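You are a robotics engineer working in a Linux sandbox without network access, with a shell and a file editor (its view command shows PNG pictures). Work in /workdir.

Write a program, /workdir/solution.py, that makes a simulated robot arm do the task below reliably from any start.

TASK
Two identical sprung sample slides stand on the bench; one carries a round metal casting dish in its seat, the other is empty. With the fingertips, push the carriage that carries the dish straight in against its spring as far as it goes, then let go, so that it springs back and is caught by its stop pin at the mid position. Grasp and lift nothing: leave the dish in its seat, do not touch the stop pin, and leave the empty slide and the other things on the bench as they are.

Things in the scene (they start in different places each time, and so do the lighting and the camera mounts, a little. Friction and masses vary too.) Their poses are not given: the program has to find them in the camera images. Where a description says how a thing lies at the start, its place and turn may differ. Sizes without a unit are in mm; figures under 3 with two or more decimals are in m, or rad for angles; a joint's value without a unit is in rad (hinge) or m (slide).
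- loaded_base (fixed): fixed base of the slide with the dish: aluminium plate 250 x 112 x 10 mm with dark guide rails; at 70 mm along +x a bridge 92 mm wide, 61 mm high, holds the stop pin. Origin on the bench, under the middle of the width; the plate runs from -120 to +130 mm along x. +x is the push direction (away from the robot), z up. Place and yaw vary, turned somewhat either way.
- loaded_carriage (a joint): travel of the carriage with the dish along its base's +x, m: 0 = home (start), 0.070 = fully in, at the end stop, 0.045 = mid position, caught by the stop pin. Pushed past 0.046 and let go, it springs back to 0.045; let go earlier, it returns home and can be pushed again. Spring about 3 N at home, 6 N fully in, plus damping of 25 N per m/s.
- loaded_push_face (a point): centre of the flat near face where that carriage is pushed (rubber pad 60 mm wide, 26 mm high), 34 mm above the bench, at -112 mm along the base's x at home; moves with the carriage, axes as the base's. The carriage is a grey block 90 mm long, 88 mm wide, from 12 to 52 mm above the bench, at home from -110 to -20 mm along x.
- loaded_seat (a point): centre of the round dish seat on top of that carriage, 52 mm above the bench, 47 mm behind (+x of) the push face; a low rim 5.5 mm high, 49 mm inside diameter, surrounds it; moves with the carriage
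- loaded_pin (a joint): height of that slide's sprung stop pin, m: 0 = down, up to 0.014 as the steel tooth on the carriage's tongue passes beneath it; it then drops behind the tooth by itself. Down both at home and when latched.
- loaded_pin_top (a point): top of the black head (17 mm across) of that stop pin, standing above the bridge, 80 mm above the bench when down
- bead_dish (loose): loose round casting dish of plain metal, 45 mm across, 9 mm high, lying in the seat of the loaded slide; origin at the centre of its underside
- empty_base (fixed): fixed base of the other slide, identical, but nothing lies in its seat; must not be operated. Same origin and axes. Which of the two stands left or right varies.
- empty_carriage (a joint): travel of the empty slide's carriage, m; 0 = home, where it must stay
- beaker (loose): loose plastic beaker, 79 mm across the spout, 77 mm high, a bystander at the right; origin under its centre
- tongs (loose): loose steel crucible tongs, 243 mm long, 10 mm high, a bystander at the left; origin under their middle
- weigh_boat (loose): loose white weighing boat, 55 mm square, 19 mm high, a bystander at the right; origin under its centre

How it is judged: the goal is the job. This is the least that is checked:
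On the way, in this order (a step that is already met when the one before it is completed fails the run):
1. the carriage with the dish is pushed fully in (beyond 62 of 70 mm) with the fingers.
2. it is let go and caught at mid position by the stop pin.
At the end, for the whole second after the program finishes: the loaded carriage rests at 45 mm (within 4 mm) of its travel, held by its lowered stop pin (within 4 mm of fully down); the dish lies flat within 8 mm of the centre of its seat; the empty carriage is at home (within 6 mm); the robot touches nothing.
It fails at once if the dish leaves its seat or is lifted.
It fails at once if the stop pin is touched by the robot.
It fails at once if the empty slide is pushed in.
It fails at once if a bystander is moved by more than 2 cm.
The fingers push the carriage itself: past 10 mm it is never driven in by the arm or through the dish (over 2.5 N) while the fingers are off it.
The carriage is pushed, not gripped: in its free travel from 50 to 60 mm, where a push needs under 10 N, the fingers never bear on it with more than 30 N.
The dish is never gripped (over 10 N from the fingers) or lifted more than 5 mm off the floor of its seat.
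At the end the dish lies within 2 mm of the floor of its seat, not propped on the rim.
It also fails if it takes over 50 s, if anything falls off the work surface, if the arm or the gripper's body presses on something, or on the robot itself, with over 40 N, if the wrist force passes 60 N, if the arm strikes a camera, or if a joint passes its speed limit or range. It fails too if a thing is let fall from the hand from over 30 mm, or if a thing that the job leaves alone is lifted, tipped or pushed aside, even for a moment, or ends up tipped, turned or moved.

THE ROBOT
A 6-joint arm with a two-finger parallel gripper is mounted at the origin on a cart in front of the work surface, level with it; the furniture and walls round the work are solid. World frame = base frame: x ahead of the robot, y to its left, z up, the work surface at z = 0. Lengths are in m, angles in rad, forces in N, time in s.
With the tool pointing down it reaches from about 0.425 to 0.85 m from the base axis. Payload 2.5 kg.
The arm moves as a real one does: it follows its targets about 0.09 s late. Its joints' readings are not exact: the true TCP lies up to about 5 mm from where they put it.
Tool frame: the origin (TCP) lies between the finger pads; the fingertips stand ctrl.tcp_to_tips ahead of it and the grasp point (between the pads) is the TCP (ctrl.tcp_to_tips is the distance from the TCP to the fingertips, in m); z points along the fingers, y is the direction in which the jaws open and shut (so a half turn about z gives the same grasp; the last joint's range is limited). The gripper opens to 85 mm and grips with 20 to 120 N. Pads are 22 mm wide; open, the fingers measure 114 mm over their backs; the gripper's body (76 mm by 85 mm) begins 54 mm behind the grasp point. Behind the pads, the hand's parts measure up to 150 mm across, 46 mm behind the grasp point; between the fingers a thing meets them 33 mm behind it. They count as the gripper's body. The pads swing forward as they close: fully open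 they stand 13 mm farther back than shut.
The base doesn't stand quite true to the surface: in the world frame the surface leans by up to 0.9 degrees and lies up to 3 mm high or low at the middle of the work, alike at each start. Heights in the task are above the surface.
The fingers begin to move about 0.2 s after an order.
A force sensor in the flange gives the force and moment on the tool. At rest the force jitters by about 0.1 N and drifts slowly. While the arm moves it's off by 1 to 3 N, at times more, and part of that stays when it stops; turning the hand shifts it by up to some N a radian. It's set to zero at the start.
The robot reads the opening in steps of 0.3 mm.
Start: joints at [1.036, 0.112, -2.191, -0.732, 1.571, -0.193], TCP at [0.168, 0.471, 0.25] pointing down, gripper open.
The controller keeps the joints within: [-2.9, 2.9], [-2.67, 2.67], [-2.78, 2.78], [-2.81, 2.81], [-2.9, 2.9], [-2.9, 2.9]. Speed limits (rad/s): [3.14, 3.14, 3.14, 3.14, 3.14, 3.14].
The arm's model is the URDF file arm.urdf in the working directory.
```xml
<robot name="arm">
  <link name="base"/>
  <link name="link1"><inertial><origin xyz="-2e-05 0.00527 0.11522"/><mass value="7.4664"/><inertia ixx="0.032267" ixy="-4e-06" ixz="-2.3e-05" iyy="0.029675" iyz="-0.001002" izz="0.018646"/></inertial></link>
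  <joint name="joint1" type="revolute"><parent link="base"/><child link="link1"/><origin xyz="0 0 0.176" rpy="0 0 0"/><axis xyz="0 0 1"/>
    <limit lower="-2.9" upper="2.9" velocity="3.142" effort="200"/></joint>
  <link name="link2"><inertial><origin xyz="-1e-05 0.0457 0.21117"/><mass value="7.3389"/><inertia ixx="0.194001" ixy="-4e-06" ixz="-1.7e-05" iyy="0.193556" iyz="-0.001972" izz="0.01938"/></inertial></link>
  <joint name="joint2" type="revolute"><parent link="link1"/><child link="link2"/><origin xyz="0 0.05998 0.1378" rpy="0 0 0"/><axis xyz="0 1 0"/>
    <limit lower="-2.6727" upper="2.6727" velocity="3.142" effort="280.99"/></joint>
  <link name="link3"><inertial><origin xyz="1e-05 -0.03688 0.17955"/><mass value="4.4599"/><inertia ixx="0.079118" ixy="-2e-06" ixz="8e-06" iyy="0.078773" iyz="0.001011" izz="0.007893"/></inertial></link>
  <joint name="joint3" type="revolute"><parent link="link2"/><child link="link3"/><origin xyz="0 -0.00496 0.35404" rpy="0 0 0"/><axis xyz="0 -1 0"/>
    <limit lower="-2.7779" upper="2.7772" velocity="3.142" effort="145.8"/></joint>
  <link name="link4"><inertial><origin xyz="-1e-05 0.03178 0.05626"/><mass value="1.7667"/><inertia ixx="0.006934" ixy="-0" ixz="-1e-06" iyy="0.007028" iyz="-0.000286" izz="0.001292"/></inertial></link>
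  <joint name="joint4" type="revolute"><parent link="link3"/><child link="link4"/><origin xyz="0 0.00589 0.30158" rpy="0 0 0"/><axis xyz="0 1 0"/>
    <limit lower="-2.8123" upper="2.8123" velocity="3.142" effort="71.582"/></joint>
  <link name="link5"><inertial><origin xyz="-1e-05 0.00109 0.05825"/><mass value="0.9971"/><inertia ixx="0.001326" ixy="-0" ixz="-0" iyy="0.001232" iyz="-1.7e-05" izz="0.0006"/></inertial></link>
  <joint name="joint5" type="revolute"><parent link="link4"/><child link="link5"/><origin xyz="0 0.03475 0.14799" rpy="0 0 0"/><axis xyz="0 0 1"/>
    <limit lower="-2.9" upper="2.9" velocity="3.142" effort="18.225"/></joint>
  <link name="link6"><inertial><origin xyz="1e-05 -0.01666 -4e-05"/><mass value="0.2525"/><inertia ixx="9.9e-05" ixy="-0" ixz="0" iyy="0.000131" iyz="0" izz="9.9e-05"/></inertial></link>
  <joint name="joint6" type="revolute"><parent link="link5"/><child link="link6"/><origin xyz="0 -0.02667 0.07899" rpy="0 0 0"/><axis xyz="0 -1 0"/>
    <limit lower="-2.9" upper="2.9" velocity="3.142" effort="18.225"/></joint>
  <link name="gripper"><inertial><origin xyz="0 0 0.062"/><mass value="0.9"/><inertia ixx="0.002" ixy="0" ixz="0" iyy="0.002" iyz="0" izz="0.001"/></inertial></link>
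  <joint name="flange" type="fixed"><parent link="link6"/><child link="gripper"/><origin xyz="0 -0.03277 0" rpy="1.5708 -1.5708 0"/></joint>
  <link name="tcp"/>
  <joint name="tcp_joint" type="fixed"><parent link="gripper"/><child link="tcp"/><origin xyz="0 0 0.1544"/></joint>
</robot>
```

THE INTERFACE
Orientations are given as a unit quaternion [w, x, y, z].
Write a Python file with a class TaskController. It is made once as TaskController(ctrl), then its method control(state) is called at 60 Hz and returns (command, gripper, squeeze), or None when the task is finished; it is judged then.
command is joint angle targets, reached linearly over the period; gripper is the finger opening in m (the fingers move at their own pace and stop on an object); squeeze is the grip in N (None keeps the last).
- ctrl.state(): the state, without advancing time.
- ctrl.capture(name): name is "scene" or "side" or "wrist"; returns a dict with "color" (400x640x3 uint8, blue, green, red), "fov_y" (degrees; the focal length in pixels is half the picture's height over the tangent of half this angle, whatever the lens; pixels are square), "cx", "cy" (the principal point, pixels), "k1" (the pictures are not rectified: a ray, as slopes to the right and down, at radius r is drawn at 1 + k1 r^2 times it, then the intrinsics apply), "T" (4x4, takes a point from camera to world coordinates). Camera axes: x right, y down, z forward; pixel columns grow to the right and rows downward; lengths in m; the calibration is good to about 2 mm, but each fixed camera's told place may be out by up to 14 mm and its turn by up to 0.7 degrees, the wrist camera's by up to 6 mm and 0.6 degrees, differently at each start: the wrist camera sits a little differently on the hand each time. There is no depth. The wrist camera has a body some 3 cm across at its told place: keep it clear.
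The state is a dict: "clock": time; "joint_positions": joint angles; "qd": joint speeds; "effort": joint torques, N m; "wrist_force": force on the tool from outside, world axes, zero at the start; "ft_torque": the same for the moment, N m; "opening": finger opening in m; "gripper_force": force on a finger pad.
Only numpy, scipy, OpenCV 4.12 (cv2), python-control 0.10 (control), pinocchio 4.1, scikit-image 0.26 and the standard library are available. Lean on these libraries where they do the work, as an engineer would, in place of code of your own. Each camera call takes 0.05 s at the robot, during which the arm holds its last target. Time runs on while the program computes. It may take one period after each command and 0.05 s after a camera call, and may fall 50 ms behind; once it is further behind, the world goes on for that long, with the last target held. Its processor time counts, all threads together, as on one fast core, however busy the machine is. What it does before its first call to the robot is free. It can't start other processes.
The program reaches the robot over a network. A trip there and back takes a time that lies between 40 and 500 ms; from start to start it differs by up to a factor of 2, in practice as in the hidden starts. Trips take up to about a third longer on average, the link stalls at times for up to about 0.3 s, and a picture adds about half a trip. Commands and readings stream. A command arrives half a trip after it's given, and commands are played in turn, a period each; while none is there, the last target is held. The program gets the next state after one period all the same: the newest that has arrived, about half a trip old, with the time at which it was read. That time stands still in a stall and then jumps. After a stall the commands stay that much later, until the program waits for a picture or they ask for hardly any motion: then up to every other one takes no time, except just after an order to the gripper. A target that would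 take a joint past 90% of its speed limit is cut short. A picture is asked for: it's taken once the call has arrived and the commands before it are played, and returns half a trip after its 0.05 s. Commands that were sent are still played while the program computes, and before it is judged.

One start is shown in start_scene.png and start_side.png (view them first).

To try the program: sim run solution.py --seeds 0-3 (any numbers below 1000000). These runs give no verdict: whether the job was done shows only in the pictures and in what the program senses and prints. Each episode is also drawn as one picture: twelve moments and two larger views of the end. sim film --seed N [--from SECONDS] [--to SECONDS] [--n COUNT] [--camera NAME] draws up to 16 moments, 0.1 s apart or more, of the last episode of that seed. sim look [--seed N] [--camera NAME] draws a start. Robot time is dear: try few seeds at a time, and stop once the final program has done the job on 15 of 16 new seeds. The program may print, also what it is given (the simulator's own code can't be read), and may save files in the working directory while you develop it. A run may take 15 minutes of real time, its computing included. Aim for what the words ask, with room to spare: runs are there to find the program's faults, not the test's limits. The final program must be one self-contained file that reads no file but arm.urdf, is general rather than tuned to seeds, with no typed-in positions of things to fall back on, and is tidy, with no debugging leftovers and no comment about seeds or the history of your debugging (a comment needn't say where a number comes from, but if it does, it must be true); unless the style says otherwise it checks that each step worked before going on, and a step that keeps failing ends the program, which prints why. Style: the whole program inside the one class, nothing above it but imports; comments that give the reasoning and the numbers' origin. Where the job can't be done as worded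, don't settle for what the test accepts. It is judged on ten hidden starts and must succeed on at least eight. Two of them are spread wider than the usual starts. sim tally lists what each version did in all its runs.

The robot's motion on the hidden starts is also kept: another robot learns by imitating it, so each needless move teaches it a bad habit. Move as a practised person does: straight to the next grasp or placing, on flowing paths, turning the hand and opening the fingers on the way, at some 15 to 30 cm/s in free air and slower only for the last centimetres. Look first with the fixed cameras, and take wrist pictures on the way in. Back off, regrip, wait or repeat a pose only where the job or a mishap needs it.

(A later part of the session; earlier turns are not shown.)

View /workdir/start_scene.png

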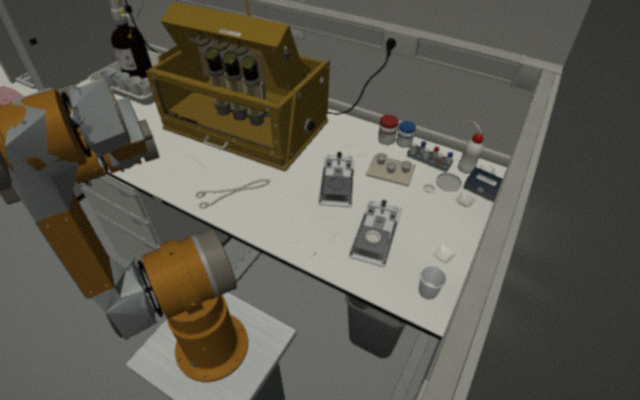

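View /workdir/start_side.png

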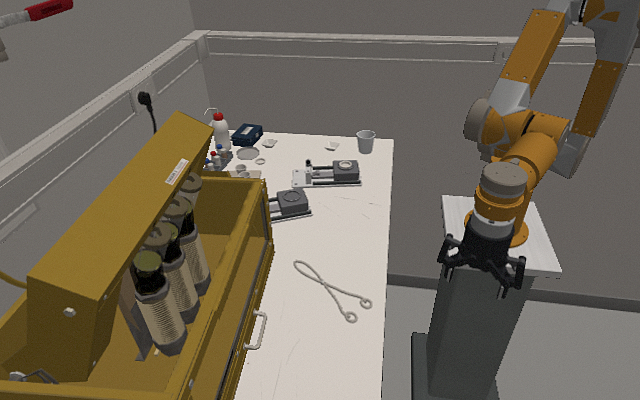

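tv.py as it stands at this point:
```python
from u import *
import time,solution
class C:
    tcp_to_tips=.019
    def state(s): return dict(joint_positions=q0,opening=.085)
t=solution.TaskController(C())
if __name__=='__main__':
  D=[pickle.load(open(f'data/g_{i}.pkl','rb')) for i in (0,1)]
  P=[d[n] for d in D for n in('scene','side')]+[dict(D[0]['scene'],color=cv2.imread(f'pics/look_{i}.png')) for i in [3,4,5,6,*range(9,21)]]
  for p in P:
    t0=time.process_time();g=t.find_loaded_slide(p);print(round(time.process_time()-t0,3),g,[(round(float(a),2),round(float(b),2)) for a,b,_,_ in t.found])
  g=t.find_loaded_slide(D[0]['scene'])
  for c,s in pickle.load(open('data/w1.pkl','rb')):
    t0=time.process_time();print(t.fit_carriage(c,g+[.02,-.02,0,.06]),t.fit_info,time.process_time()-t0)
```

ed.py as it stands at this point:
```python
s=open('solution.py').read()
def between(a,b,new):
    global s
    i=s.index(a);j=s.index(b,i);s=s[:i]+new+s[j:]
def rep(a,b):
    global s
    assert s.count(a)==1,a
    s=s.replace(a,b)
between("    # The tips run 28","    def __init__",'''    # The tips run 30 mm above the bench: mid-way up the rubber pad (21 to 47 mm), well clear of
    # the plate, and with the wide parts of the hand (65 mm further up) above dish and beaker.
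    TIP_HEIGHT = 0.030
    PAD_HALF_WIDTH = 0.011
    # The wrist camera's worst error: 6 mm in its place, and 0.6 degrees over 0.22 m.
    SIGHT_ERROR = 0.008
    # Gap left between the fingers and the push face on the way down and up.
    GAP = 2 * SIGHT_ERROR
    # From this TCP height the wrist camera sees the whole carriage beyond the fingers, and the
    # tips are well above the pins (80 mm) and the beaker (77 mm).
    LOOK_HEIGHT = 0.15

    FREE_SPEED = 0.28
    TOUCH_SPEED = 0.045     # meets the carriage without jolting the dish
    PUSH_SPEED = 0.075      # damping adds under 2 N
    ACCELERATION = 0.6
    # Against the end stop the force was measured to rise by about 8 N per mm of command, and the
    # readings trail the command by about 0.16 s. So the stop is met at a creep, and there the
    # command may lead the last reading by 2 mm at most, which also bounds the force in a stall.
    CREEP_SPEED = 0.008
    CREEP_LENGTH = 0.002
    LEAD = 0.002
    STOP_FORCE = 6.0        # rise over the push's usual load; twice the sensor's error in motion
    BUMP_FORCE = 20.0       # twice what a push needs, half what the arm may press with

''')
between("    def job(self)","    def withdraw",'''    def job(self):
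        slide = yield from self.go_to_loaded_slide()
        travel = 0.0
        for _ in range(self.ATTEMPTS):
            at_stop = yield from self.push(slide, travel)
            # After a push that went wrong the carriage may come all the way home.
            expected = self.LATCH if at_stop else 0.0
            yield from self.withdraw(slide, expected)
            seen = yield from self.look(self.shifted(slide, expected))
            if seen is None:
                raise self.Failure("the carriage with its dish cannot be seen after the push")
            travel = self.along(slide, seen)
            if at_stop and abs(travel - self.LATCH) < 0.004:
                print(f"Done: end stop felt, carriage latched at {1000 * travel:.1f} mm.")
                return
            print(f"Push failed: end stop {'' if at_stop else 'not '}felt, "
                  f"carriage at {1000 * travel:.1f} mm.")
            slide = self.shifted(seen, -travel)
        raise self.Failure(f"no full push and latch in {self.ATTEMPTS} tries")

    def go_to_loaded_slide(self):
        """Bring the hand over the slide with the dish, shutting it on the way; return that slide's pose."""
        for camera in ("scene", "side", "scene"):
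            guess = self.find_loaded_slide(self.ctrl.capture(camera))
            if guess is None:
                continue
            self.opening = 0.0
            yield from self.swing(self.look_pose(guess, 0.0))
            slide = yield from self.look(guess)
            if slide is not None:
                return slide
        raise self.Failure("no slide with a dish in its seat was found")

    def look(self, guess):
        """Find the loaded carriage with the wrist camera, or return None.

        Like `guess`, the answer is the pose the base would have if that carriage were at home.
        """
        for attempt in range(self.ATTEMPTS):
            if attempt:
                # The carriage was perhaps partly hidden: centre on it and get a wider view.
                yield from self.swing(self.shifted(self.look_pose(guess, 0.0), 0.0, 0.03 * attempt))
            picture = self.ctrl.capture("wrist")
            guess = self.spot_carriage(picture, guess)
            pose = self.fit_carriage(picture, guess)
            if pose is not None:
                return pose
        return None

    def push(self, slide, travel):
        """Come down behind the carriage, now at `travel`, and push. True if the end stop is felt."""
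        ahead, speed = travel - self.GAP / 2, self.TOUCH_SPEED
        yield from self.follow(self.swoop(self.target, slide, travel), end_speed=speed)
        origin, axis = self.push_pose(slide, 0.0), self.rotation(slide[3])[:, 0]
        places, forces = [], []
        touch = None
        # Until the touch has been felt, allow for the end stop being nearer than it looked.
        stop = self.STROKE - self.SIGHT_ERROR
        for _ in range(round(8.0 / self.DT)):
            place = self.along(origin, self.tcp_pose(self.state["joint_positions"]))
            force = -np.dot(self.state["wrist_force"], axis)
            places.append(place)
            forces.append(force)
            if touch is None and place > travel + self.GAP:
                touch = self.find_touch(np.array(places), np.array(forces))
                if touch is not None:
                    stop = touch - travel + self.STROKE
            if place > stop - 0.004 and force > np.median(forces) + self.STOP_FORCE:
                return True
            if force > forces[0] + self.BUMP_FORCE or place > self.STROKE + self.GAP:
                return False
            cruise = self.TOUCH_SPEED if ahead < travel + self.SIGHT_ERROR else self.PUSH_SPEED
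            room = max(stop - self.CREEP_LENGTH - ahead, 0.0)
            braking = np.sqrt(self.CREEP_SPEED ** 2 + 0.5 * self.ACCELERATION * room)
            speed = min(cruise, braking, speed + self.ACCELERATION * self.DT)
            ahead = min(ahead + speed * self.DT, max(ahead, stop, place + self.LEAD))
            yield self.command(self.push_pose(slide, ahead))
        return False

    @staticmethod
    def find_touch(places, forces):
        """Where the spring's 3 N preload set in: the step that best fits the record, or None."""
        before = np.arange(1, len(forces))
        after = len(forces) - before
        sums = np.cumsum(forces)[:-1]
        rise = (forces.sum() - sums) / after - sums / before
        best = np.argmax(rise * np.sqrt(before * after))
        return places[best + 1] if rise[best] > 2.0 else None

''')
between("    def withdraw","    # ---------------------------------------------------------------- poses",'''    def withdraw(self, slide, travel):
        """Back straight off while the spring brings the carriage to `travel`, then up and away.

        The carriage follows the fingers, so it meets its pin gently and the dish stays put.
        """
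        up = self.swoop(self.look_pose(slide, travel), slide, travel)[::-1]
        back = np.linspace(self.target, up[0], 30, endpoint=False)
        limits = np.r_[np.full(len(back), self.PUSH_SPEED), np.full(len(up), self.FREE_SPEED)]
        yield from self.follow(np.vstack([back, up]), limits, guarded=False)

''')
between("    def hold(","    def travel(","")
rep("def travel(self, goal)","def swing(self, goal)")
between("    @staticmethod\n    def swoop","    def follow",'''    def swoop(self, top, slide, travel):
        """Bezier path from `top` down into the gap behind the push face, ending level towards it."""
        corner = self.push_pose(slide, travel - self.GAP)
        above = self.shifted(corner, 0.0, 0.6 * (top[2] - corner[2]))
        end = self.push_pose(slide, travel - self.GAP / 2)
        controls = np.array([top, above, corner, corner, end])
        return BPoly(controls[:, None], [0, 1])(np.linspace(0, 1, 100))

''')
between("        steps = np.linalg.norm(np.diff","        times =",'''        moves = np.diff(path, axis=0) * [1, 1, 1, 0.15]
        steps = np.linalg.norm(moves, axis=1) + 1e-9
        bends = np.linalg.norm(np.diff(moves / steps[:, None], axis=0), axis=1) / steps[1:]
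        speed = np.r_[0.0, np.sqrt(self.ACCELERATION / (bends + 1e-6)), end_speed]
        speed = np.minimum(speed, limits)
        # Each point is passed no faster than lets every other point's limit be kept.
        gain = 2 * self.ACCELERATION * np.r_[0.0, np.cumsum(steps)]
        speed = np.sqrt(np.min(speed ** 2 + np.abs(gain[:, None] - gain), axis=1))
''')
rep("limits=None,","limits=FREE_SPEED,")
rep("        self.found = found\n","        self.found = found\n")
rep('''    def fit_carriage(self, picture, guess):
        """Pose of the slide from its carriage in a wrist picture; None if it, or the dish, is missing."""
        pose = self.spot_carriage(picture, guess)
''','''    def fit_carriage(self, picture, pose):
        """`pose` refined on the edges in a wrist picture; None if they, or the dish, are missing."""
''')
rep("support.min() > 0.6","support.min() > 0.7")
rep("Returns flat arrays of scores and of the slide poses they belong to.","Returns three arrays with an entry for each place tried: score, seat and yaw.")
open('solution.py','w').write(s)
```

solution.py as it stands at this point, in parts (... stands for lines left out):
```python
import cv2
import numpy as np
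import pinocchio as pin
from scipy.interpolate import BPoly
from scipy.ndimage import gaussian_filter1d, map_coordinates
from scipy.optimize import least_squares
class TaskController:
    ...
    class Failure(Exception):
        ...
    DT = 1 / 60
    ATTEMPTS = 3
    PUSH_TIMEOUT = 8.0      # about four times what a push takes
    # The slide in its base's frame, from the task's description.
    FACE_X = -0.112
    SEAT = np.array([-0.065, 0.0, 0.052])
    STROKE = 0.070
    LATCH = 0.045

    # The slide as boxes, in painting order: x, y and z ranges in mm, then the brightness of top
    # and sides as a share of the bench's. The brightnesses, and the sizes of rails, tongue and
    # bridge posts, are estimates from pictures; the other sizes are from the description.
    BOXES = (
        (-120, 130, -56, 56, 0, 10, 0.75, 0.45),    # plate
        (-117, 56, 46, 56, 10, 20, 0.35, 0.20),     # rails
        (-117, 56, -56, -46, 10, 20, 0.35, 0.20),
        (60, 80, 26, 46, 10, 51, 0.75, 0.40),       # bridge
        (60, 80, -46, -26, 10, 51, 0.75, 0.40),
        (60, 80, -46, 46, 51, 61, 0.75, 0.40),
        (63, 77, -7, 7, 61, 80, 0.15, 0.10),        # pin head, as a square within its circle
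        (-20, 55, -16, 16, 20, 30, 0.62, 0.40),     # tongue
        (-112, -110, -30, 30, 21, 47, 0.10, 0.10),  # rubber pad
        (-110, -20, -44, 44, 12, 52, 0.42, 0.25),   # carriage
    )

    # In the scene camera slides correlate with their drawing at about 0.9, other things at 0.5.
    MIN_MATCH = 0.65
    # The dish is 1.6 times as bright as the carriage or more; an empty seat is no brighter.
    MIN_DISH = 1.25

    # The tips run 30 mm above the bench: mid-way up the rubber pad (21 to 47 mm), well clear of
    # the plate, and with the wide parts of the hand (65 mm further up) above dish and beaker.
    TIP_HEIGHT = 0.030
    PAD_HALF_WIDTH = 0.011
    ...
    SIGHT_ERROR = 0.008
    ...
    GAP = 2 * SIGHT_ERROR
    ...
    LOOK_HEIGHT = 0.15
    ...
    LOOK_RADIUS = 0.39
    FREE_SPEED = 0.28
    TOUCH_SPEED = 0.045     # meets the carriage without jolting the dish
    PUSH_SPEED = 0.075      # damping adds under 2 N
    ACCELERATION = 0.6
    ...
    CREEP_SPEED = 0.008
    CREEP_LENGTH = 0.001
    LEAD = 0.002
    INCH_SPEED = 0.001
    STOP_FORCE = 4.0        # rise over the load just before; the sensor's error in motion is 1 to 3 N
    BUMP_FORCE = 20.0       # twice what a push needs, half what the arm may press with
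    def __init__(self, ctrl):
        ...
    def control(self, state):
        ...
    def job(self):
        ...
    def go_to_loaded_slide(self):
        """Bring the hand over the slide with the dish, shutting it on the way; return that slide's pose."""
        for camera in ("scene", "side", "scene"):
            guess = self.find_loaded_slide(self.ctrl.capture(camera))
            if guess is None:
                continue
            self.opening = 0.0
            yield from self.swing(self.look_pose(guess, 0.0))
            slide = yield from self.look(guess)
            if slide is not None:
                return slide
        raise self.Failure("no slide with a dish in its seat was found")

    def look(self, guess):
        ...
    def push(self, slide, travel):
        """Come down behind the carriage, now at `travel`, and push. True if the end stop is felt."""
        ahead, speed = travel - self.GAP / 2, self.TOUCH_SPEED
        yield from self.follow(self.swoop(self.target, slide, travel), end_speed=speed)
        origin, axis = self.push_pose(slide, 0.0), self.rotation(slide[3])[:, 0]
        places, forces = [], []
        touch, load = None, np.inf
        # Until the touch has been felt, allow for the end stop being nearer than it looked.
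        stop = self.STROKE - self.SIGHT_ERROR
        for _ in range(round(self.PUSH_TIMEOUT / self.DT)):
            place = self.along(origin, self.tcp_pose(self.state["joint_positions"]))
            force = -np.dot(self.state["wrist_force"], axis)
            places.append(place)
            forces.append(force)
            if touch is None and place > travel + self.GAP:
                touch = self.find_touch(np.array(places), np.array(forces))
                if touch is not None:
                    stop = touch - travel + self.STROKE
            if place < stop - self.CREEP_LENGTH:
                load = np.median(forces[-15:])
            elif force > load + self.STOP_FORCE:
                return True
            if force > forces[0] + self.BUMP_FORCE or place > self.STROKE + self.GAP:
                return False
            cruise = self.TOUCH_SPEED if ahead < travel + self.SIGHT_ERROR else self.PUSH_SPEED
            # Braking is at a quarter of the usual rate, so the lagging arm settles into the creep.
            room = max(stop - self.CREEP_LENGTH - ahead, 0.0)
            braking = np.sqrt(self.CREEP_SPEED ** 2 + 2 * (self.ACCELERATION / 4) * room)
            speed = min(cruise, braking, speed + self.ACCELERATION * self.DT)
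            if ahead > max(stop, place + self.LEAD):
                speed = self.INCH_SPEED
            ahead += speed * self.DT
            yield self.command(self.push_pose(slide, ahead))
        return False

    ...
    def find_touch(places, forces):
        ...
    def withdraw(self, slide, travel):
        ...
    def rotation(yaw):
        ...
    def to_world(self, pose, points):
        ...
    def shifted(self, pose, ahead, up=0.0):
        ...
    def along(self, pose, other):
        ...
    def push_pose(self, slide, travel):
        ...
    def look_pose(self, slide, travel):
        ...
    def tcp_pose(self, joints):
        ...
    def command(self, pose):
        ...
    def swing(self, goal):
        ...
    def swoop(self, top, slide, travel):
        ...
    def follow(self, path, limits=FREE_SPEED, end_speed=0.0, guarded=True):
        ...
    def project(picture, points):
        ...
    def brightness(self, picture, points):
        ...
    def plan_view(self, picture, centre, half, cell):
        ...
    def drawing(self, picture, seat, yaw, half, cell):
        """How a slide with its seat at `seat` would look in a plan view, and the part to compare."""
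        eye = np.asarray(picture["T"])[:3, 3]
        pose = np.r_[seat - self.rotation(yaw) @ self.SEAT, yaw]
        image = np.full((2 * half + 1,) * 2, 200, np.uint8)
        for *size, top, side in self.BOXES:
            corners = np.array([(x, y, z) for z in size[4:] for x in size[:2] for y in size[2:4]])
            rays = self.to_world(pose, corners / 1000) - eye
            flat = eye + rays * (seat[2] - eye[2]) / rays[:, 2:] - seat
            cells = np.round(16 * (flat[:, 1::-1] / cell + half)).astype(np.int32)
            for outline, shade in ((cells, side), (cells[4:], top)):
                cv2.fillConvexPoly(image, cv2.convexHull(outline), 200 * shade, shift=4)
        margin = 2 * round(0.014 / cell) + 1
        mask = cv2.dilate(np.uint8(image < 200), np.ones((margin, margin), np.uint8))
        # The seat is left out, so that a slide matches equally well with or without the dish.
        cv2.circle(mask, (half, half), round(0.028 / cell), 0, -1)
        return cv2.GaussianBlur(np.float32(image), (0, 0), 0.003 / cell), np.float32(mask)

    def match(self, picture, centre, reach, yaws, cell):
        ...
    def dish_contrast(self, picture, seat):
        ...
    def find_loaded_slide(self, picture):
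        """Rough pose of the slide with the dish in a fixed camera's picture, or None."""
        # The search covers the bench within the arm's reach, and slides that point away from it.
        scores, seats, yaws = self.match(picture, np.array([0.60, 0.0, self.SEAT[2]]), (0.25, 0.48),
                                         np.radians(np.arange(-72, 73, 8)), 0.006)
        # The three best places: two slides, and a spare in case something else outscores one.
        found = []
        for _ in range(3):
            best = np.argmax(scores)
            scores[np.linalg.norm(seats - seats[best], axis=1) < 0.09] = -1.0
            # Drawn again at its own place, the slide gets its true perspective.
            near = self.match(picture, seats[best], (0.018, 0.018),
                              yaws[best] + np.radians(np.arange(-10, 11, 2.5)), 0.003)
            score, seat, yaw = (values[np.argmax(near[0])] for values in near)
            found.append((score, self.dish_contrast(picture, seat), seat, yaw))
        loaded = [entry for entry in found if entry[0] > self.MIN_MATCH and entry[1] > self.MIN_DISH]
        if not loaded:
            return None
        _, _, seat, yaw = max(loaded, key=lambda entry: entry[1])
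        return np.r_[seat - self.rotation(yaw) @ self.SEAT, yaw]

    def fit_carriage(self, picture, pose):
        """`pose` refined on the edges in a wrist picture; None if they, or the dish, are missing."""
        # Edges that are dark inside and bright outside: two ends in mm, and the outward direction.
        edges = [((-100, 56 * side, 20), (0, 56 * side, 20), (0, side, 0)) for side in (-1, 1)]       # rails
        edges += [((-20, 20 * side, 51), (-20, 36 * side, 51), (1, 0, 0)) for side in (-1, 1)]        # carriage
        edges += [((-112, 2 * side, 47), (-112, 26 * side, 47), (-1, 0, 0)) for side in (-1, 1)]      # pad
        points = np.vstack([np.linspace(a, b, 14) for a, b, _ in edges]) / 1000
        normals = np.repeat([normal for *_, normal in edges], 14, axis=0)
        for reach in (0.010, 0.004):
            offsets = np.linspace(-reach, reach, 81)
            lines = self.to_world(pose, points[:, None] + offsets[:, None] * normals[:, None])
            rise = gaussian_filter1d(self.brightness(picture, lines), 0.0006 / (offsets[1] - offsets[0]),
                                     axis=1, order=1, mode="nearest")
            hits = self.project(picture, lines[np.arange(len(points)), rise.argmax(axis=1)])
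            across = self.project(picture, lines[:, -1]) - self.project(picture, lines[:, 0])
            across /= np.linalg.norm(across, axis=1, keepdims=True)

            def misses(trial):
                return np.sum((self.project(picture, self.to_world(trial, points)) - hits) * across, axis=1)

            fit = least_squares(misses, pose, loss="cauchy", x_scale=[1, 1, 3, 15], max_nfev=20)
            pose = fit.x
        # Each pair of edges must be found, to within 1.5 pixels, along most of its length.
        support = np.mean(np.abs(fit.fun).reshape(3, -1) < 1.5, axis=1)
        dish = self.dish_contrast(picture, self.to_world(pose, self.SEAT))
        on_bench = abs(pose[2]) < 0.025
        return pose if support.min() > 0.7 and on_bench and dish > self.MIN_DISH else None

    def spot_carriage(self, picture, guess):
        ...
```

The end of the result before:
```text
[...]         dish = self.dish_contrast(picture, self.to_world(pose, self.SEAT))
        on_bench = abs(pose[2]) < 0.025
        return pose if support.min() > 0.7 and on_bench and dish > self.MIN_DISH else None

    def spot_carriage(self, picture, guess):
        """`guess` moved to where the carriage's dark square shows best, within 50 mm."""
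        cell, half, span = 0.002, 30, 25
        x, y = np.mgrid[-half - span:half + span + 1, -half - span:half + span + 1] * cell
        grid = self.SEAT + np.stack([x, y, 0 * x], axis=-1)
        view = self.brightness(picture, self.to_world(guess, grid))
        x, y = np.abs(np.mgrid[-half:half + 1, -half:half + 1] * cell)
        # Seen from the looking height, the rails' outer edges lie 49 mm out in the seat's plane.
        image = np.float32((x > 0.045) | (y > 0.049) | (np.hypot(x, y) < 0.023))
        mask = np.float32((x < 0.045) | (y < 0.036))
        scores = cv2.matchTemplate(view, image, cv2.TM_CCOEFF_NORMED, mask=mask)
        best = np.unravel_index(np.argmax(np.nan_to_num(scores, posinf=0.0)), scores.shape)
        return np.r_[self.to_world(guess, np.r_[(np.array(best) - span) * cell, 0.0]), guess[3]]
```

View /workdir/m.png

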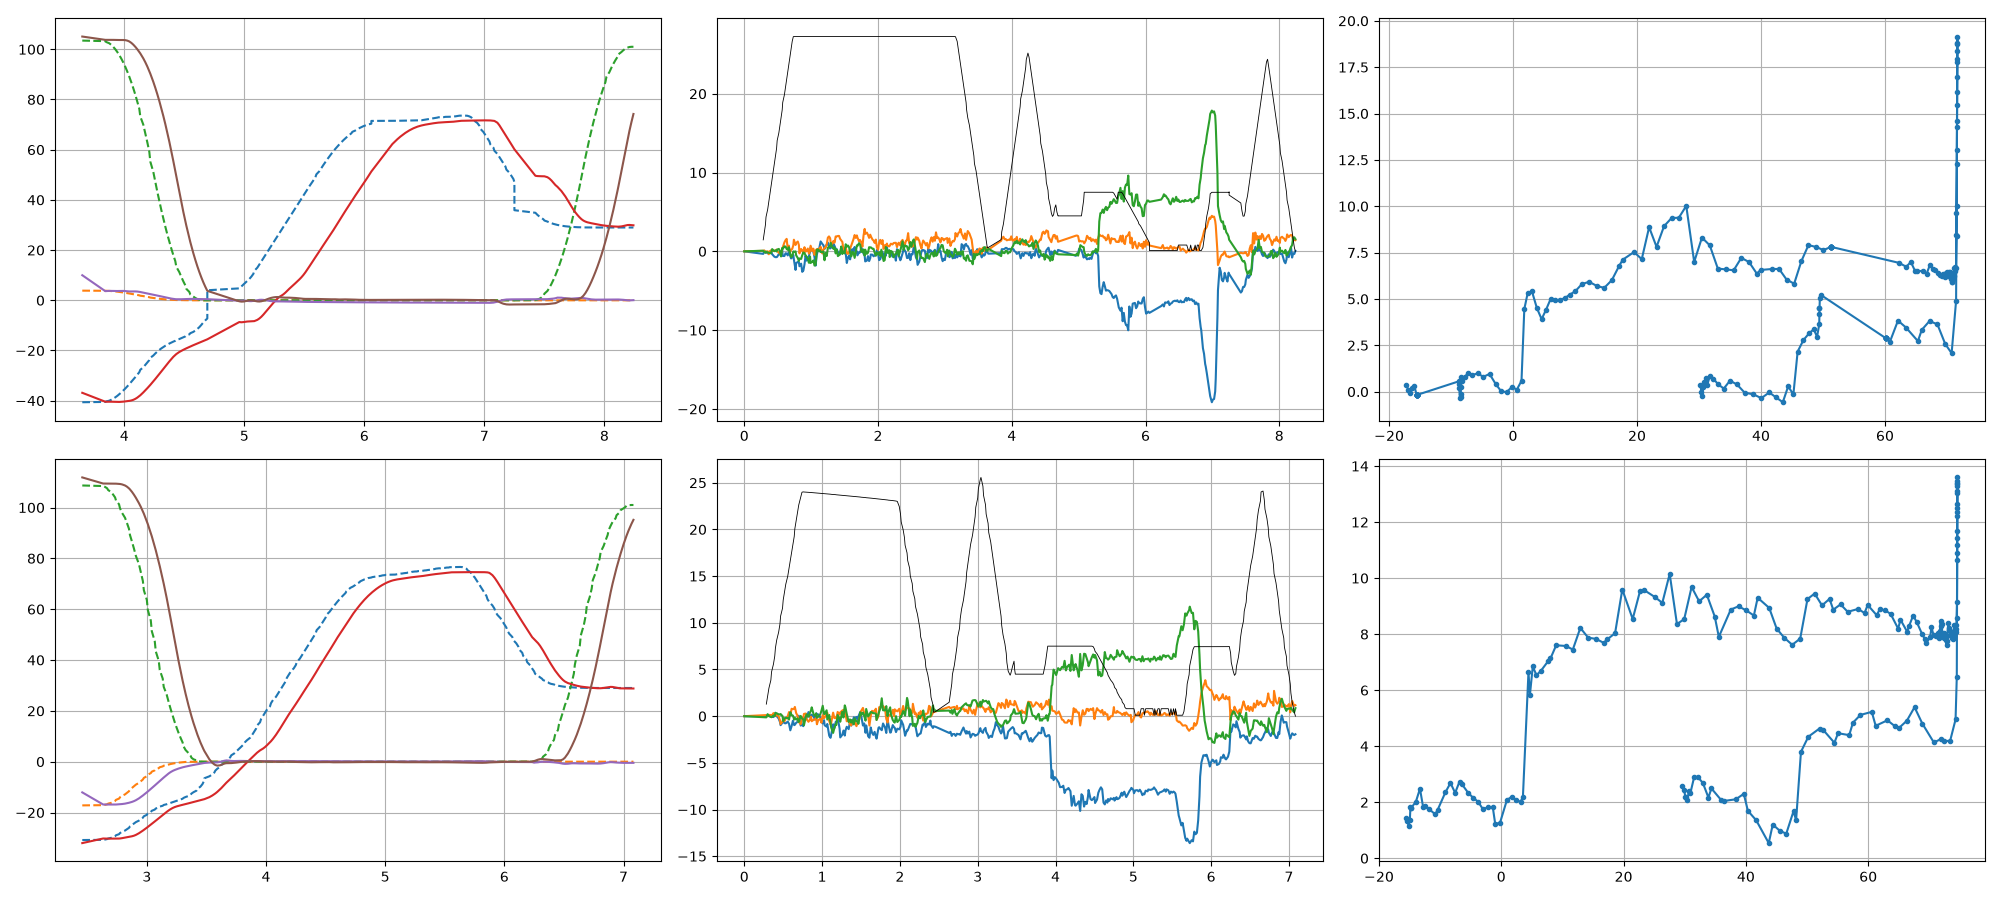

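```bash
cd /workdir; cat > ed4.py <<'E'
exec(open('ed.py').read().split('between("    # The tips')[0])
rep("The brightnesses, and the sizes of rails, tongue and\n    # bridge posts, are estimates from pictures; the other sizes are from the description.","Sizes are from the description where it gives them;\n    # the rest, and the brightnesses, are estimates from pictures.")
rep("The dish is 1.6 times as bright as the carriage or more; an empty seat is no brighter.","The dish shows about twice as bright as the carriage; an empty seat is no brighter than it.")
rep("            if place < stop - self.CREEP_LENGTH:\n","            # Short of the end stop learn the load of spring and friction; at it, feel for a rise.\n            if place < stop - 2 * self.CREEP_LENGTH:\n")
rep('"""Bring the hand over the slide with the dish, shutting it on the way; return that slide\'s pose."""','"""Bring the hand, shutting on the way, over the slide with the dish; return its pose."""')
rep("            # Drawn again","            # Drawn again")
rep("        # The seat is left out","        # The seat is left out")
rep("        for reach in (0.010, 0.004):\n","        # Search across each edge for the steepest rise and fit the pose; then again, more narrowly.\n        for reach in (0.010, 0.004):\n")
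open('solution.py','w').write(s)
E
python3 ed4.py; cat > st.py <<'E'
from tv import *
rng=np.random.default_rng(0);n=bad=none=0
for r in range(1,10):
    L,P,S=pickle.load(open(f'data/r_{r:03d}.pkl','rb'));W=[p[2] for p in P if p[0]=='wrist']
    for p,s in zip(W,S):
        if s is None: continue
        for k in range(30):
            seat=t.to_world(s,t.SEAT)+rng.uniform(-1,1,3)*[.033,.033,.01];y=s[3]+rng.uniform(-.08,.08)
            g=np.r_[seat-t.rotation(y)@t.SEAT,y];f=t.fit_carriage(p,t.spot_carriage(p,g));n+=1
            if f is None:none+=1;print(r,'none',g-s)
            elif np.any(np.abs(f-s)>[.0015,.0015,.003,.012]):bad+=1;print(r,f-s)
print(n,none,bad)
E
python3 st.py | tail -30
```

```text
570 0 0
```

```bash
cd /workdir; sim run solution.py --seeds 100-103
```

```text
seed 100: ran (8.67 s, 0.13 s of it while the program computed)
  peaks (forces smoothed over 0.04 s; joint_speed as a share of its limit): {'wrist_N': 20.08, 'joint_speed': 0.44}
  printed:
    Done: end stop felt, carriage latched at 44.5 mm.
seed 101: ran (9.95 s, 0.13 s of it while the program computed)
  peaks (forces smoothed over 0.04 s; joint_speed as a share of its limit): {'wrist_N': 16.71, 'joint_speed': 0.26}
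  printed:
    Done: end stop felt, carriage latched at 44.7 mm.
seed 102: ran (8.67 s, 0.13 s of it while the program computed)
  peaks (forces smoothed over 0.04 s; joint_speed as a share of its limit): {'wrist_N': 15.94, 'joint_speed': 0.35}
  printed:
    Done: end stop felt, carriage latched at 44.6 mm.
seed 103: ran (9.87 s, 0.14 s of it while the program computed)
  peaks (forces smoothed over 0.04 s; joint_speed as a share of its limit): {'wrist_N': 12.69, 'joint_speed': 0.37}
  printed:
    Done: end stop felt, carriage latched at 44.9 mm.
seed 100 drawn, picture: /workdir/pics/film_17_100.png
seed 101 drawn, picture: /workdir/pics/film_17_101.png
seed 102 drawn, picture: /workdir/pics/film_17_102.png
seed 103 drawn, picture: /workdir/pics/film_17_103.png
4 run
```

View /workdir/pics/film_17_100.png

```bash
cd /workdir; sim run solution.py --seeds 104-109
```

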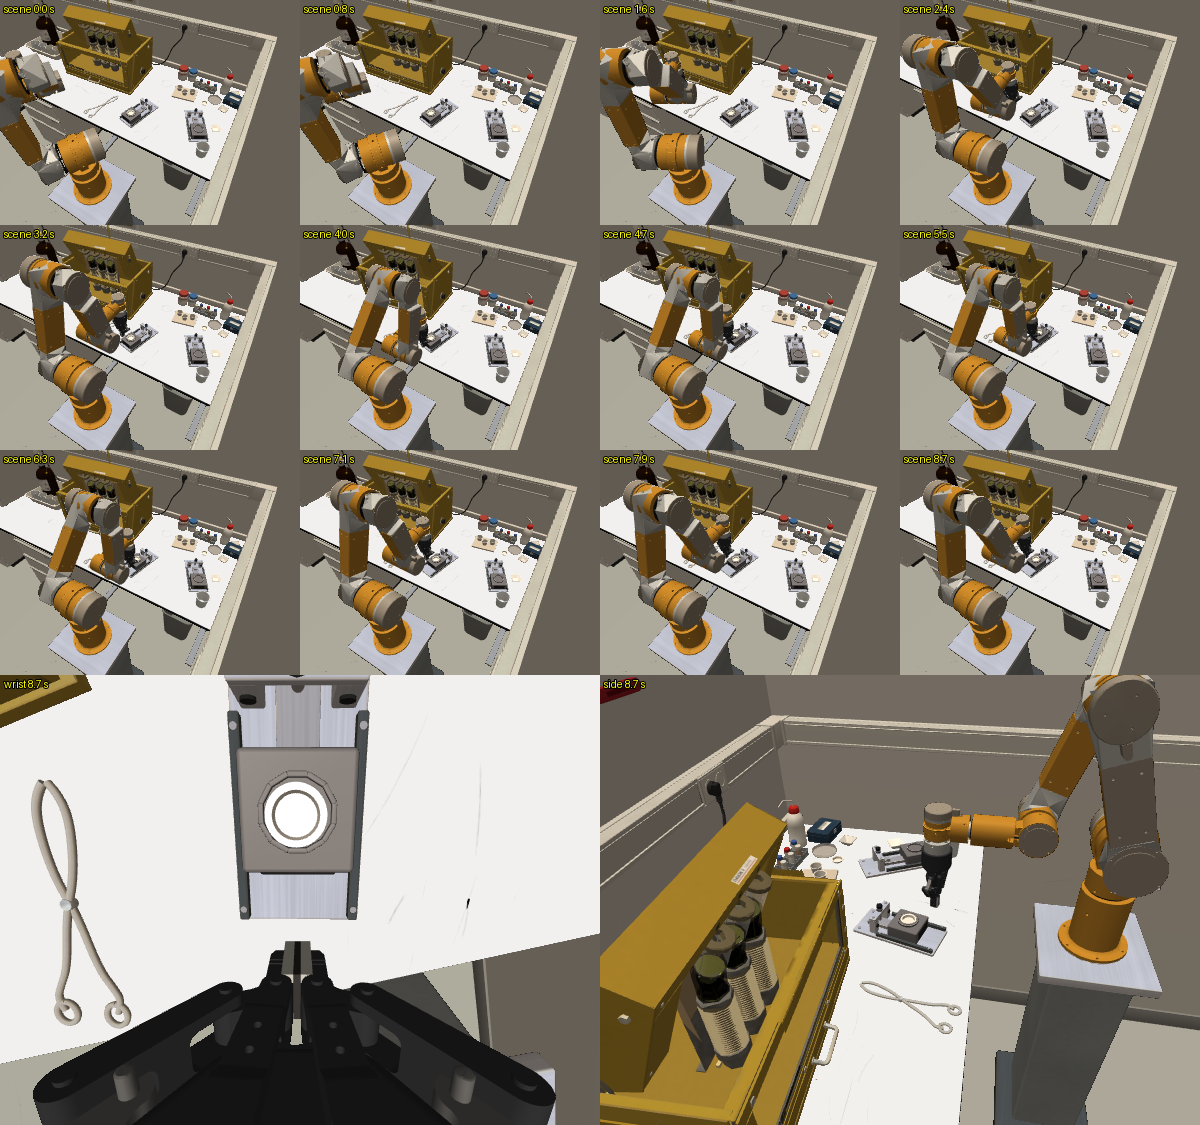

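```text
seed 104: ran (8.55 s, 0.13 s of it while the program computed)
  peaks (forces smoothed over 0.04 s; joint_speed as a share of its limit): {'wrist_N': 23.01, 'joint_speed': 0.3}
  printed:
    Done: end stop felt, carriage latched at 45.0 mm.
seed 105: ran (8.31 s, 0.14 s of it while the program computed)
  peaks (forces smoothed over 0.04 s; joint_speed as a share of its limit): {'wrist_N': 22.11, 'joint_speed': 0.32}
  printed:
    Done: end stop felt, carriage latched at 44.4 mm.
seed 106: ran (10.02 s, 0.14 s of it while the program computed)
  peaks (forces smoothed over 0.04 s; joint_speed as a share of its limit): {'wrist_N': 19.93, 'joint_speed': 0.26}
  printed:
    Done: end stop felt, carriage latched at 45.0 mm.
seed 107: ran (9.02 s, 0.14 s of it while the program computed)
  peaks (forces smoothed over 0.04 s; joint_speed as a share of its limit): {'wrist_N': 25.19, 'joint_speed': 0.31}
  printed:
    Done: end stop felt, carriage latched at 44.8 mm.
seed 108: ran (8.67 s, 0.14 s of it while the program computed)
  peaks (forces smoothed over 0.04 s; joint_speed as a share of its limit): {'wrist_N': 19.14, 'joint_speed': 0.42}
  printed:
    Done: end stop felt, carriage latched at 44.5 mm.
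seed 109: ran (9.52 s, 0.13 s of it while the program computed)
  peaks (forces smoothed over 0.04 s; joint_speed as a share of its limit): {'wrist_N': 21.66, 'joint_speed': 0.34}
  printed:
    Done: end stop felt, carriage latched at 44.7 mm.
seed 104 drawn, picture: /workdir/pics/film_23_104.png
seed 105 drawn, picture: /workdir/pics/film_23_105.png
seed 106 drawn, picture: /workdir/pics/film_23_106.png
seed 107 drawn, picture: /workdir/pics/film_23_107.png
seed 108 drawn, picture: /workdir/pics/film_23_108.png
seed 109 drawn, picture: /workdir/pics/film_23_109.png
6 run
```

```bash
cd /workdir; sim run solution.py --seeds 110-115 | grep -v drawn; sim tally solution.py; python3 -c "
import cv2,numpy as np,glob
F=[cv2.imread(glob.glob(f'pics/film_*_{s}.png')[0]) for s in range(100,116)]
E=[cv2.resize(f[675:],None,fx=.55,fy=.55,interpolation=cv2.INTER_AREA) for f in F]+[None]*2
E[16]=E[17]=0*E[0]
cv2.imwrite('m.png',np.vstack([np.hstack(E[i:i+3]) for i in range(0,18,3)]))
D=[np.hstack([f[60:200,70:260],f[510:650,970:1160]]) for f in F]
cv2.imwrite('m2.png',cv2.resize(np.vstack([np.hstack(D[i:i+2]) for i in range(0,16,2)]),None,fx=1.7,fy=1.7))"
```

View /workdir/m.png

View /workdir/m2.png

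```text
seed 110: ran (10.17 s, 0.12 s of it while the program computed)
  peaks (forces smoothed over 0.04 s; joint_speed as a share of its limit): {'wrist_N': 21.22, 'joint_speed': 0.28}
  printed:
    Done: end stop felt, carriage latched at 44.9 mm.
seed 111: ran (8.31 s, 0.14 s of it while the program computed)
  peaks (forces smoothed over 0.04 s; joint_speed as a share of its limit): {'wrist_N': 23.82, 'joint_speed': 0.33}
  printed:
    Done: end stop felt, carriage latched at 44.5 mm.
seed 112: ran (8.43 s, 0.14 s of it while the program computed)
  peaks (forces smoothed over 0.04 s; joint_speed as a share of its limit): {'wrist_N': 19.46, 'joint_speed': 0.26}
  printed:
    Done: end stop felt, carriage latched at 44.3 mm.
seed 113: ran (8.72 s, 0.14 s of it while the program computed)
  peaks (forces smoothed over 0.04 s; joint_speed as a share of its limit): {'wrist_N': 20.4, 'joint_speed': 0.43}
  printed:
    Done: end stop felt, carriage latched at 44.5 mm.
seed 114: ran (9.79 s, 0.13 s of it while the program computed)
  peaks (forces smoothed over 0.04 s; joint_speed as a share of its limit): {'wrist_N': 20.95, 'joint_speed': 0.26}
  printed:
    Done: end stop felt, carriage latched at 44.7 mm.
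seed 115: ran (9.62 s, 0.13 s of it while the program computed)
  peaks (forces smoothed over 0.04 s; joint_speed as a share of its limit): {'wrist_N': 21.58, 'joint_speed': 0.41}
  printed:
    Done: end stop felt, carriage latched at 44.8 mm.
6 run
version 1, grab.py: 2 runs, on seeds 1-2; peak wrist force 0 N, highest fall 0 mm, largest shift of a thing to be left alone 0 mm
version 2, probe.py: 1 runs, on seeds 1; peak wrist force 2 N, highest fall 0 mm, largest shift of a thing to be left alone 0 mm
version 3, dev.py: 1 runs, on seeds 1; peak wrist force 24 N, highest fall 0 mm, largest shift of a thing to be left alone 0 mm
version 4, dev.py: 3 runs, on seeds 2,10-11; peak wrist force 17 N, highest fall 0 mm, largest shift of a thing to be left alone 0 mm
version 5, dev.py: 4 runs, on seeds 11,20-22; peak wrist force 43 N, highest fall 0 mm, largest shift of a thing to be left alone 0 mm
version 6, dev.py: 2 runs, on seeds 11,22; peak wrist force 25 N, highest fall 0 mm, largest shift of a thing to be left alone 0 mm
version 7, solution.py as it stands: 16 runs, on seeds 100-115; peak wrist force 25 N, highest fall 0 mm, largest shift of a thing to be left alone 0 mm
```

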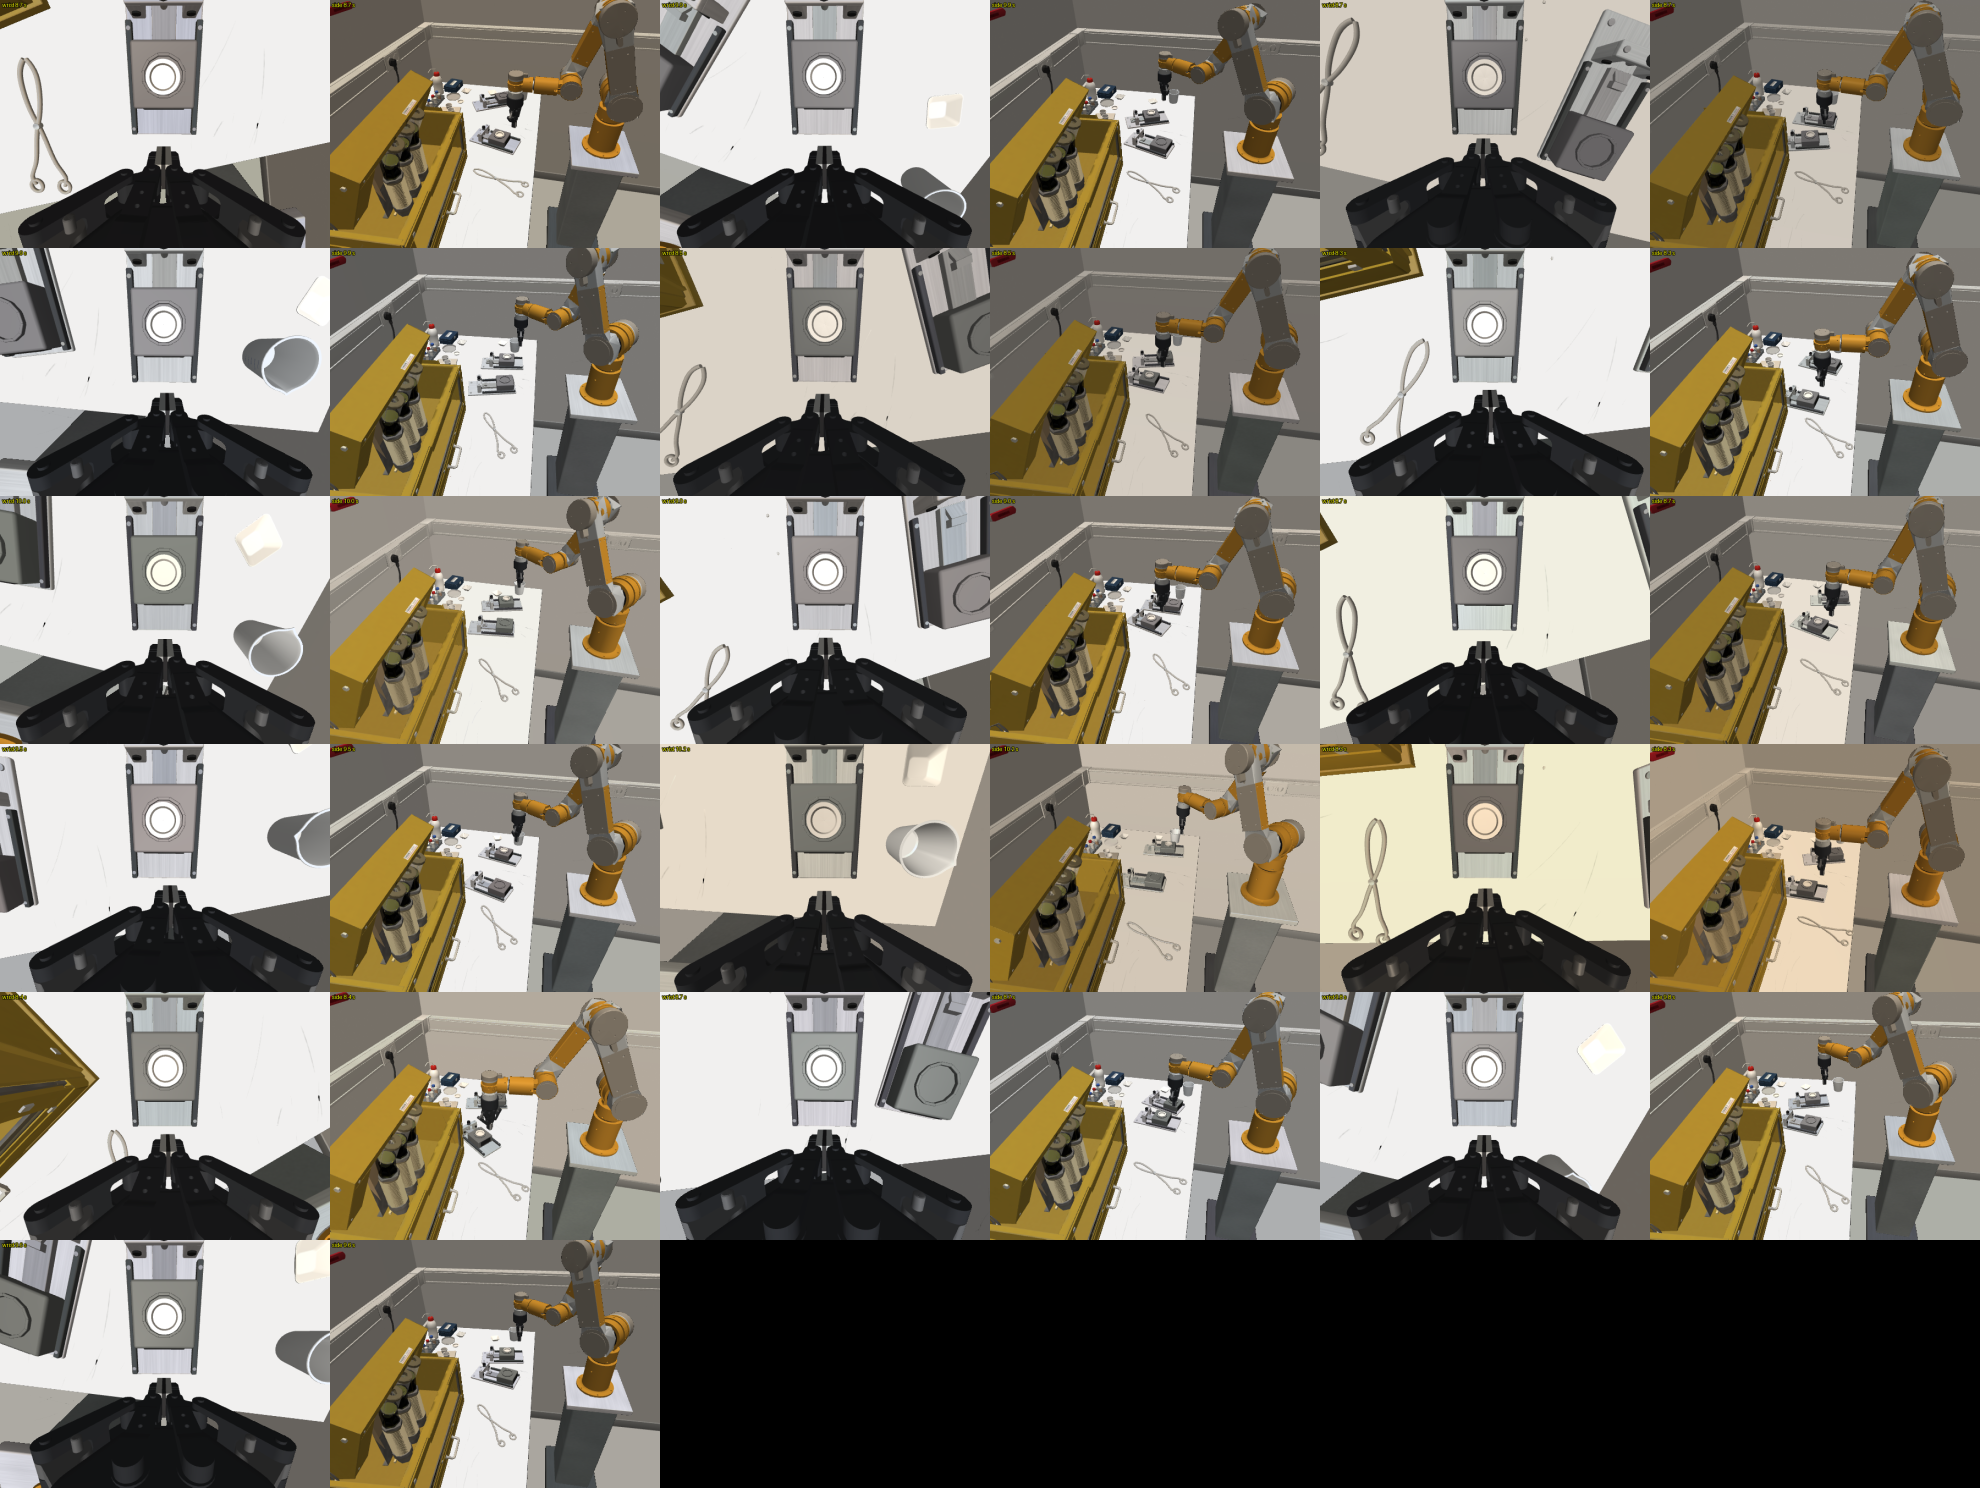

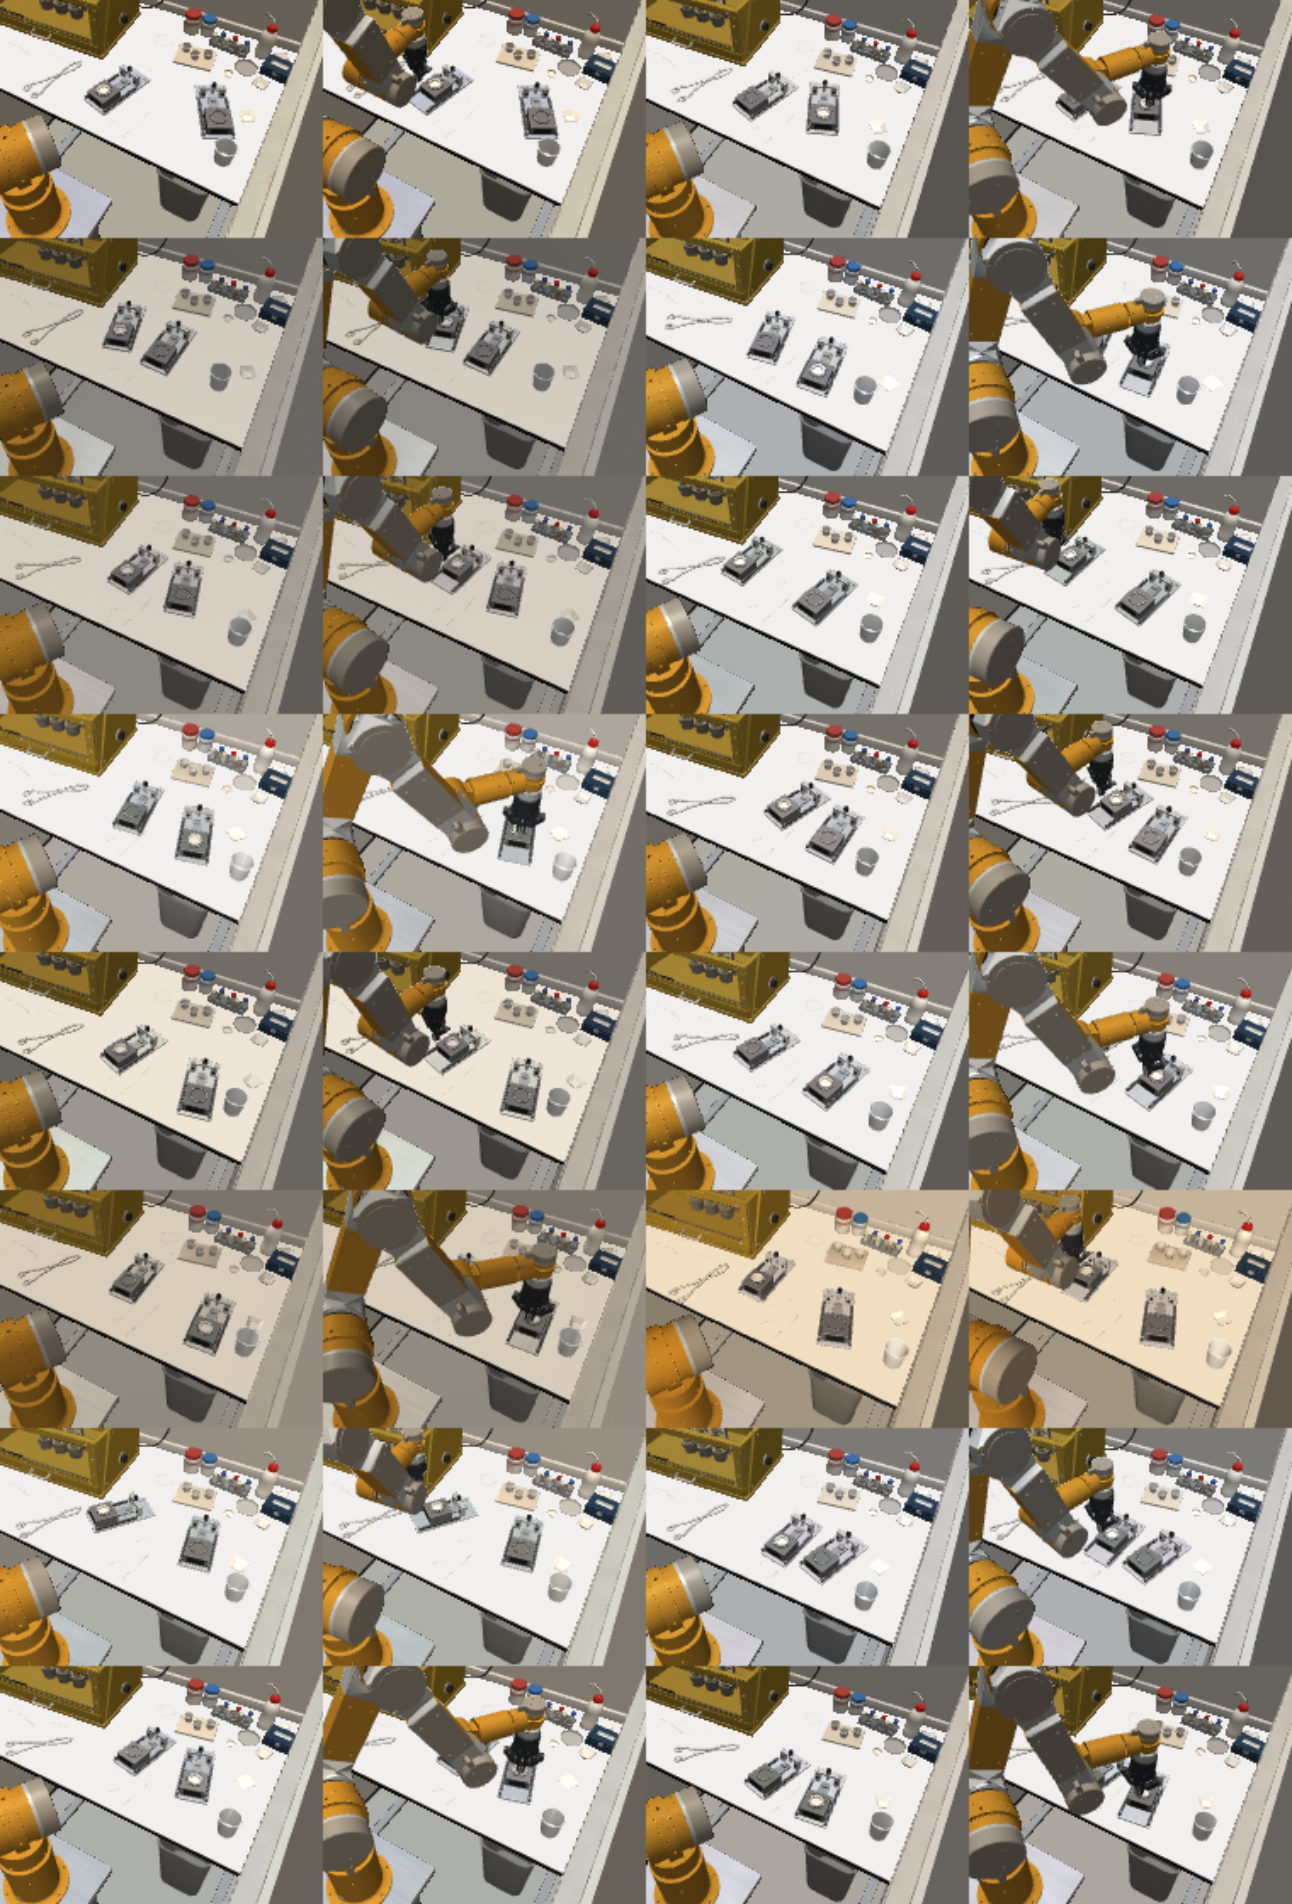

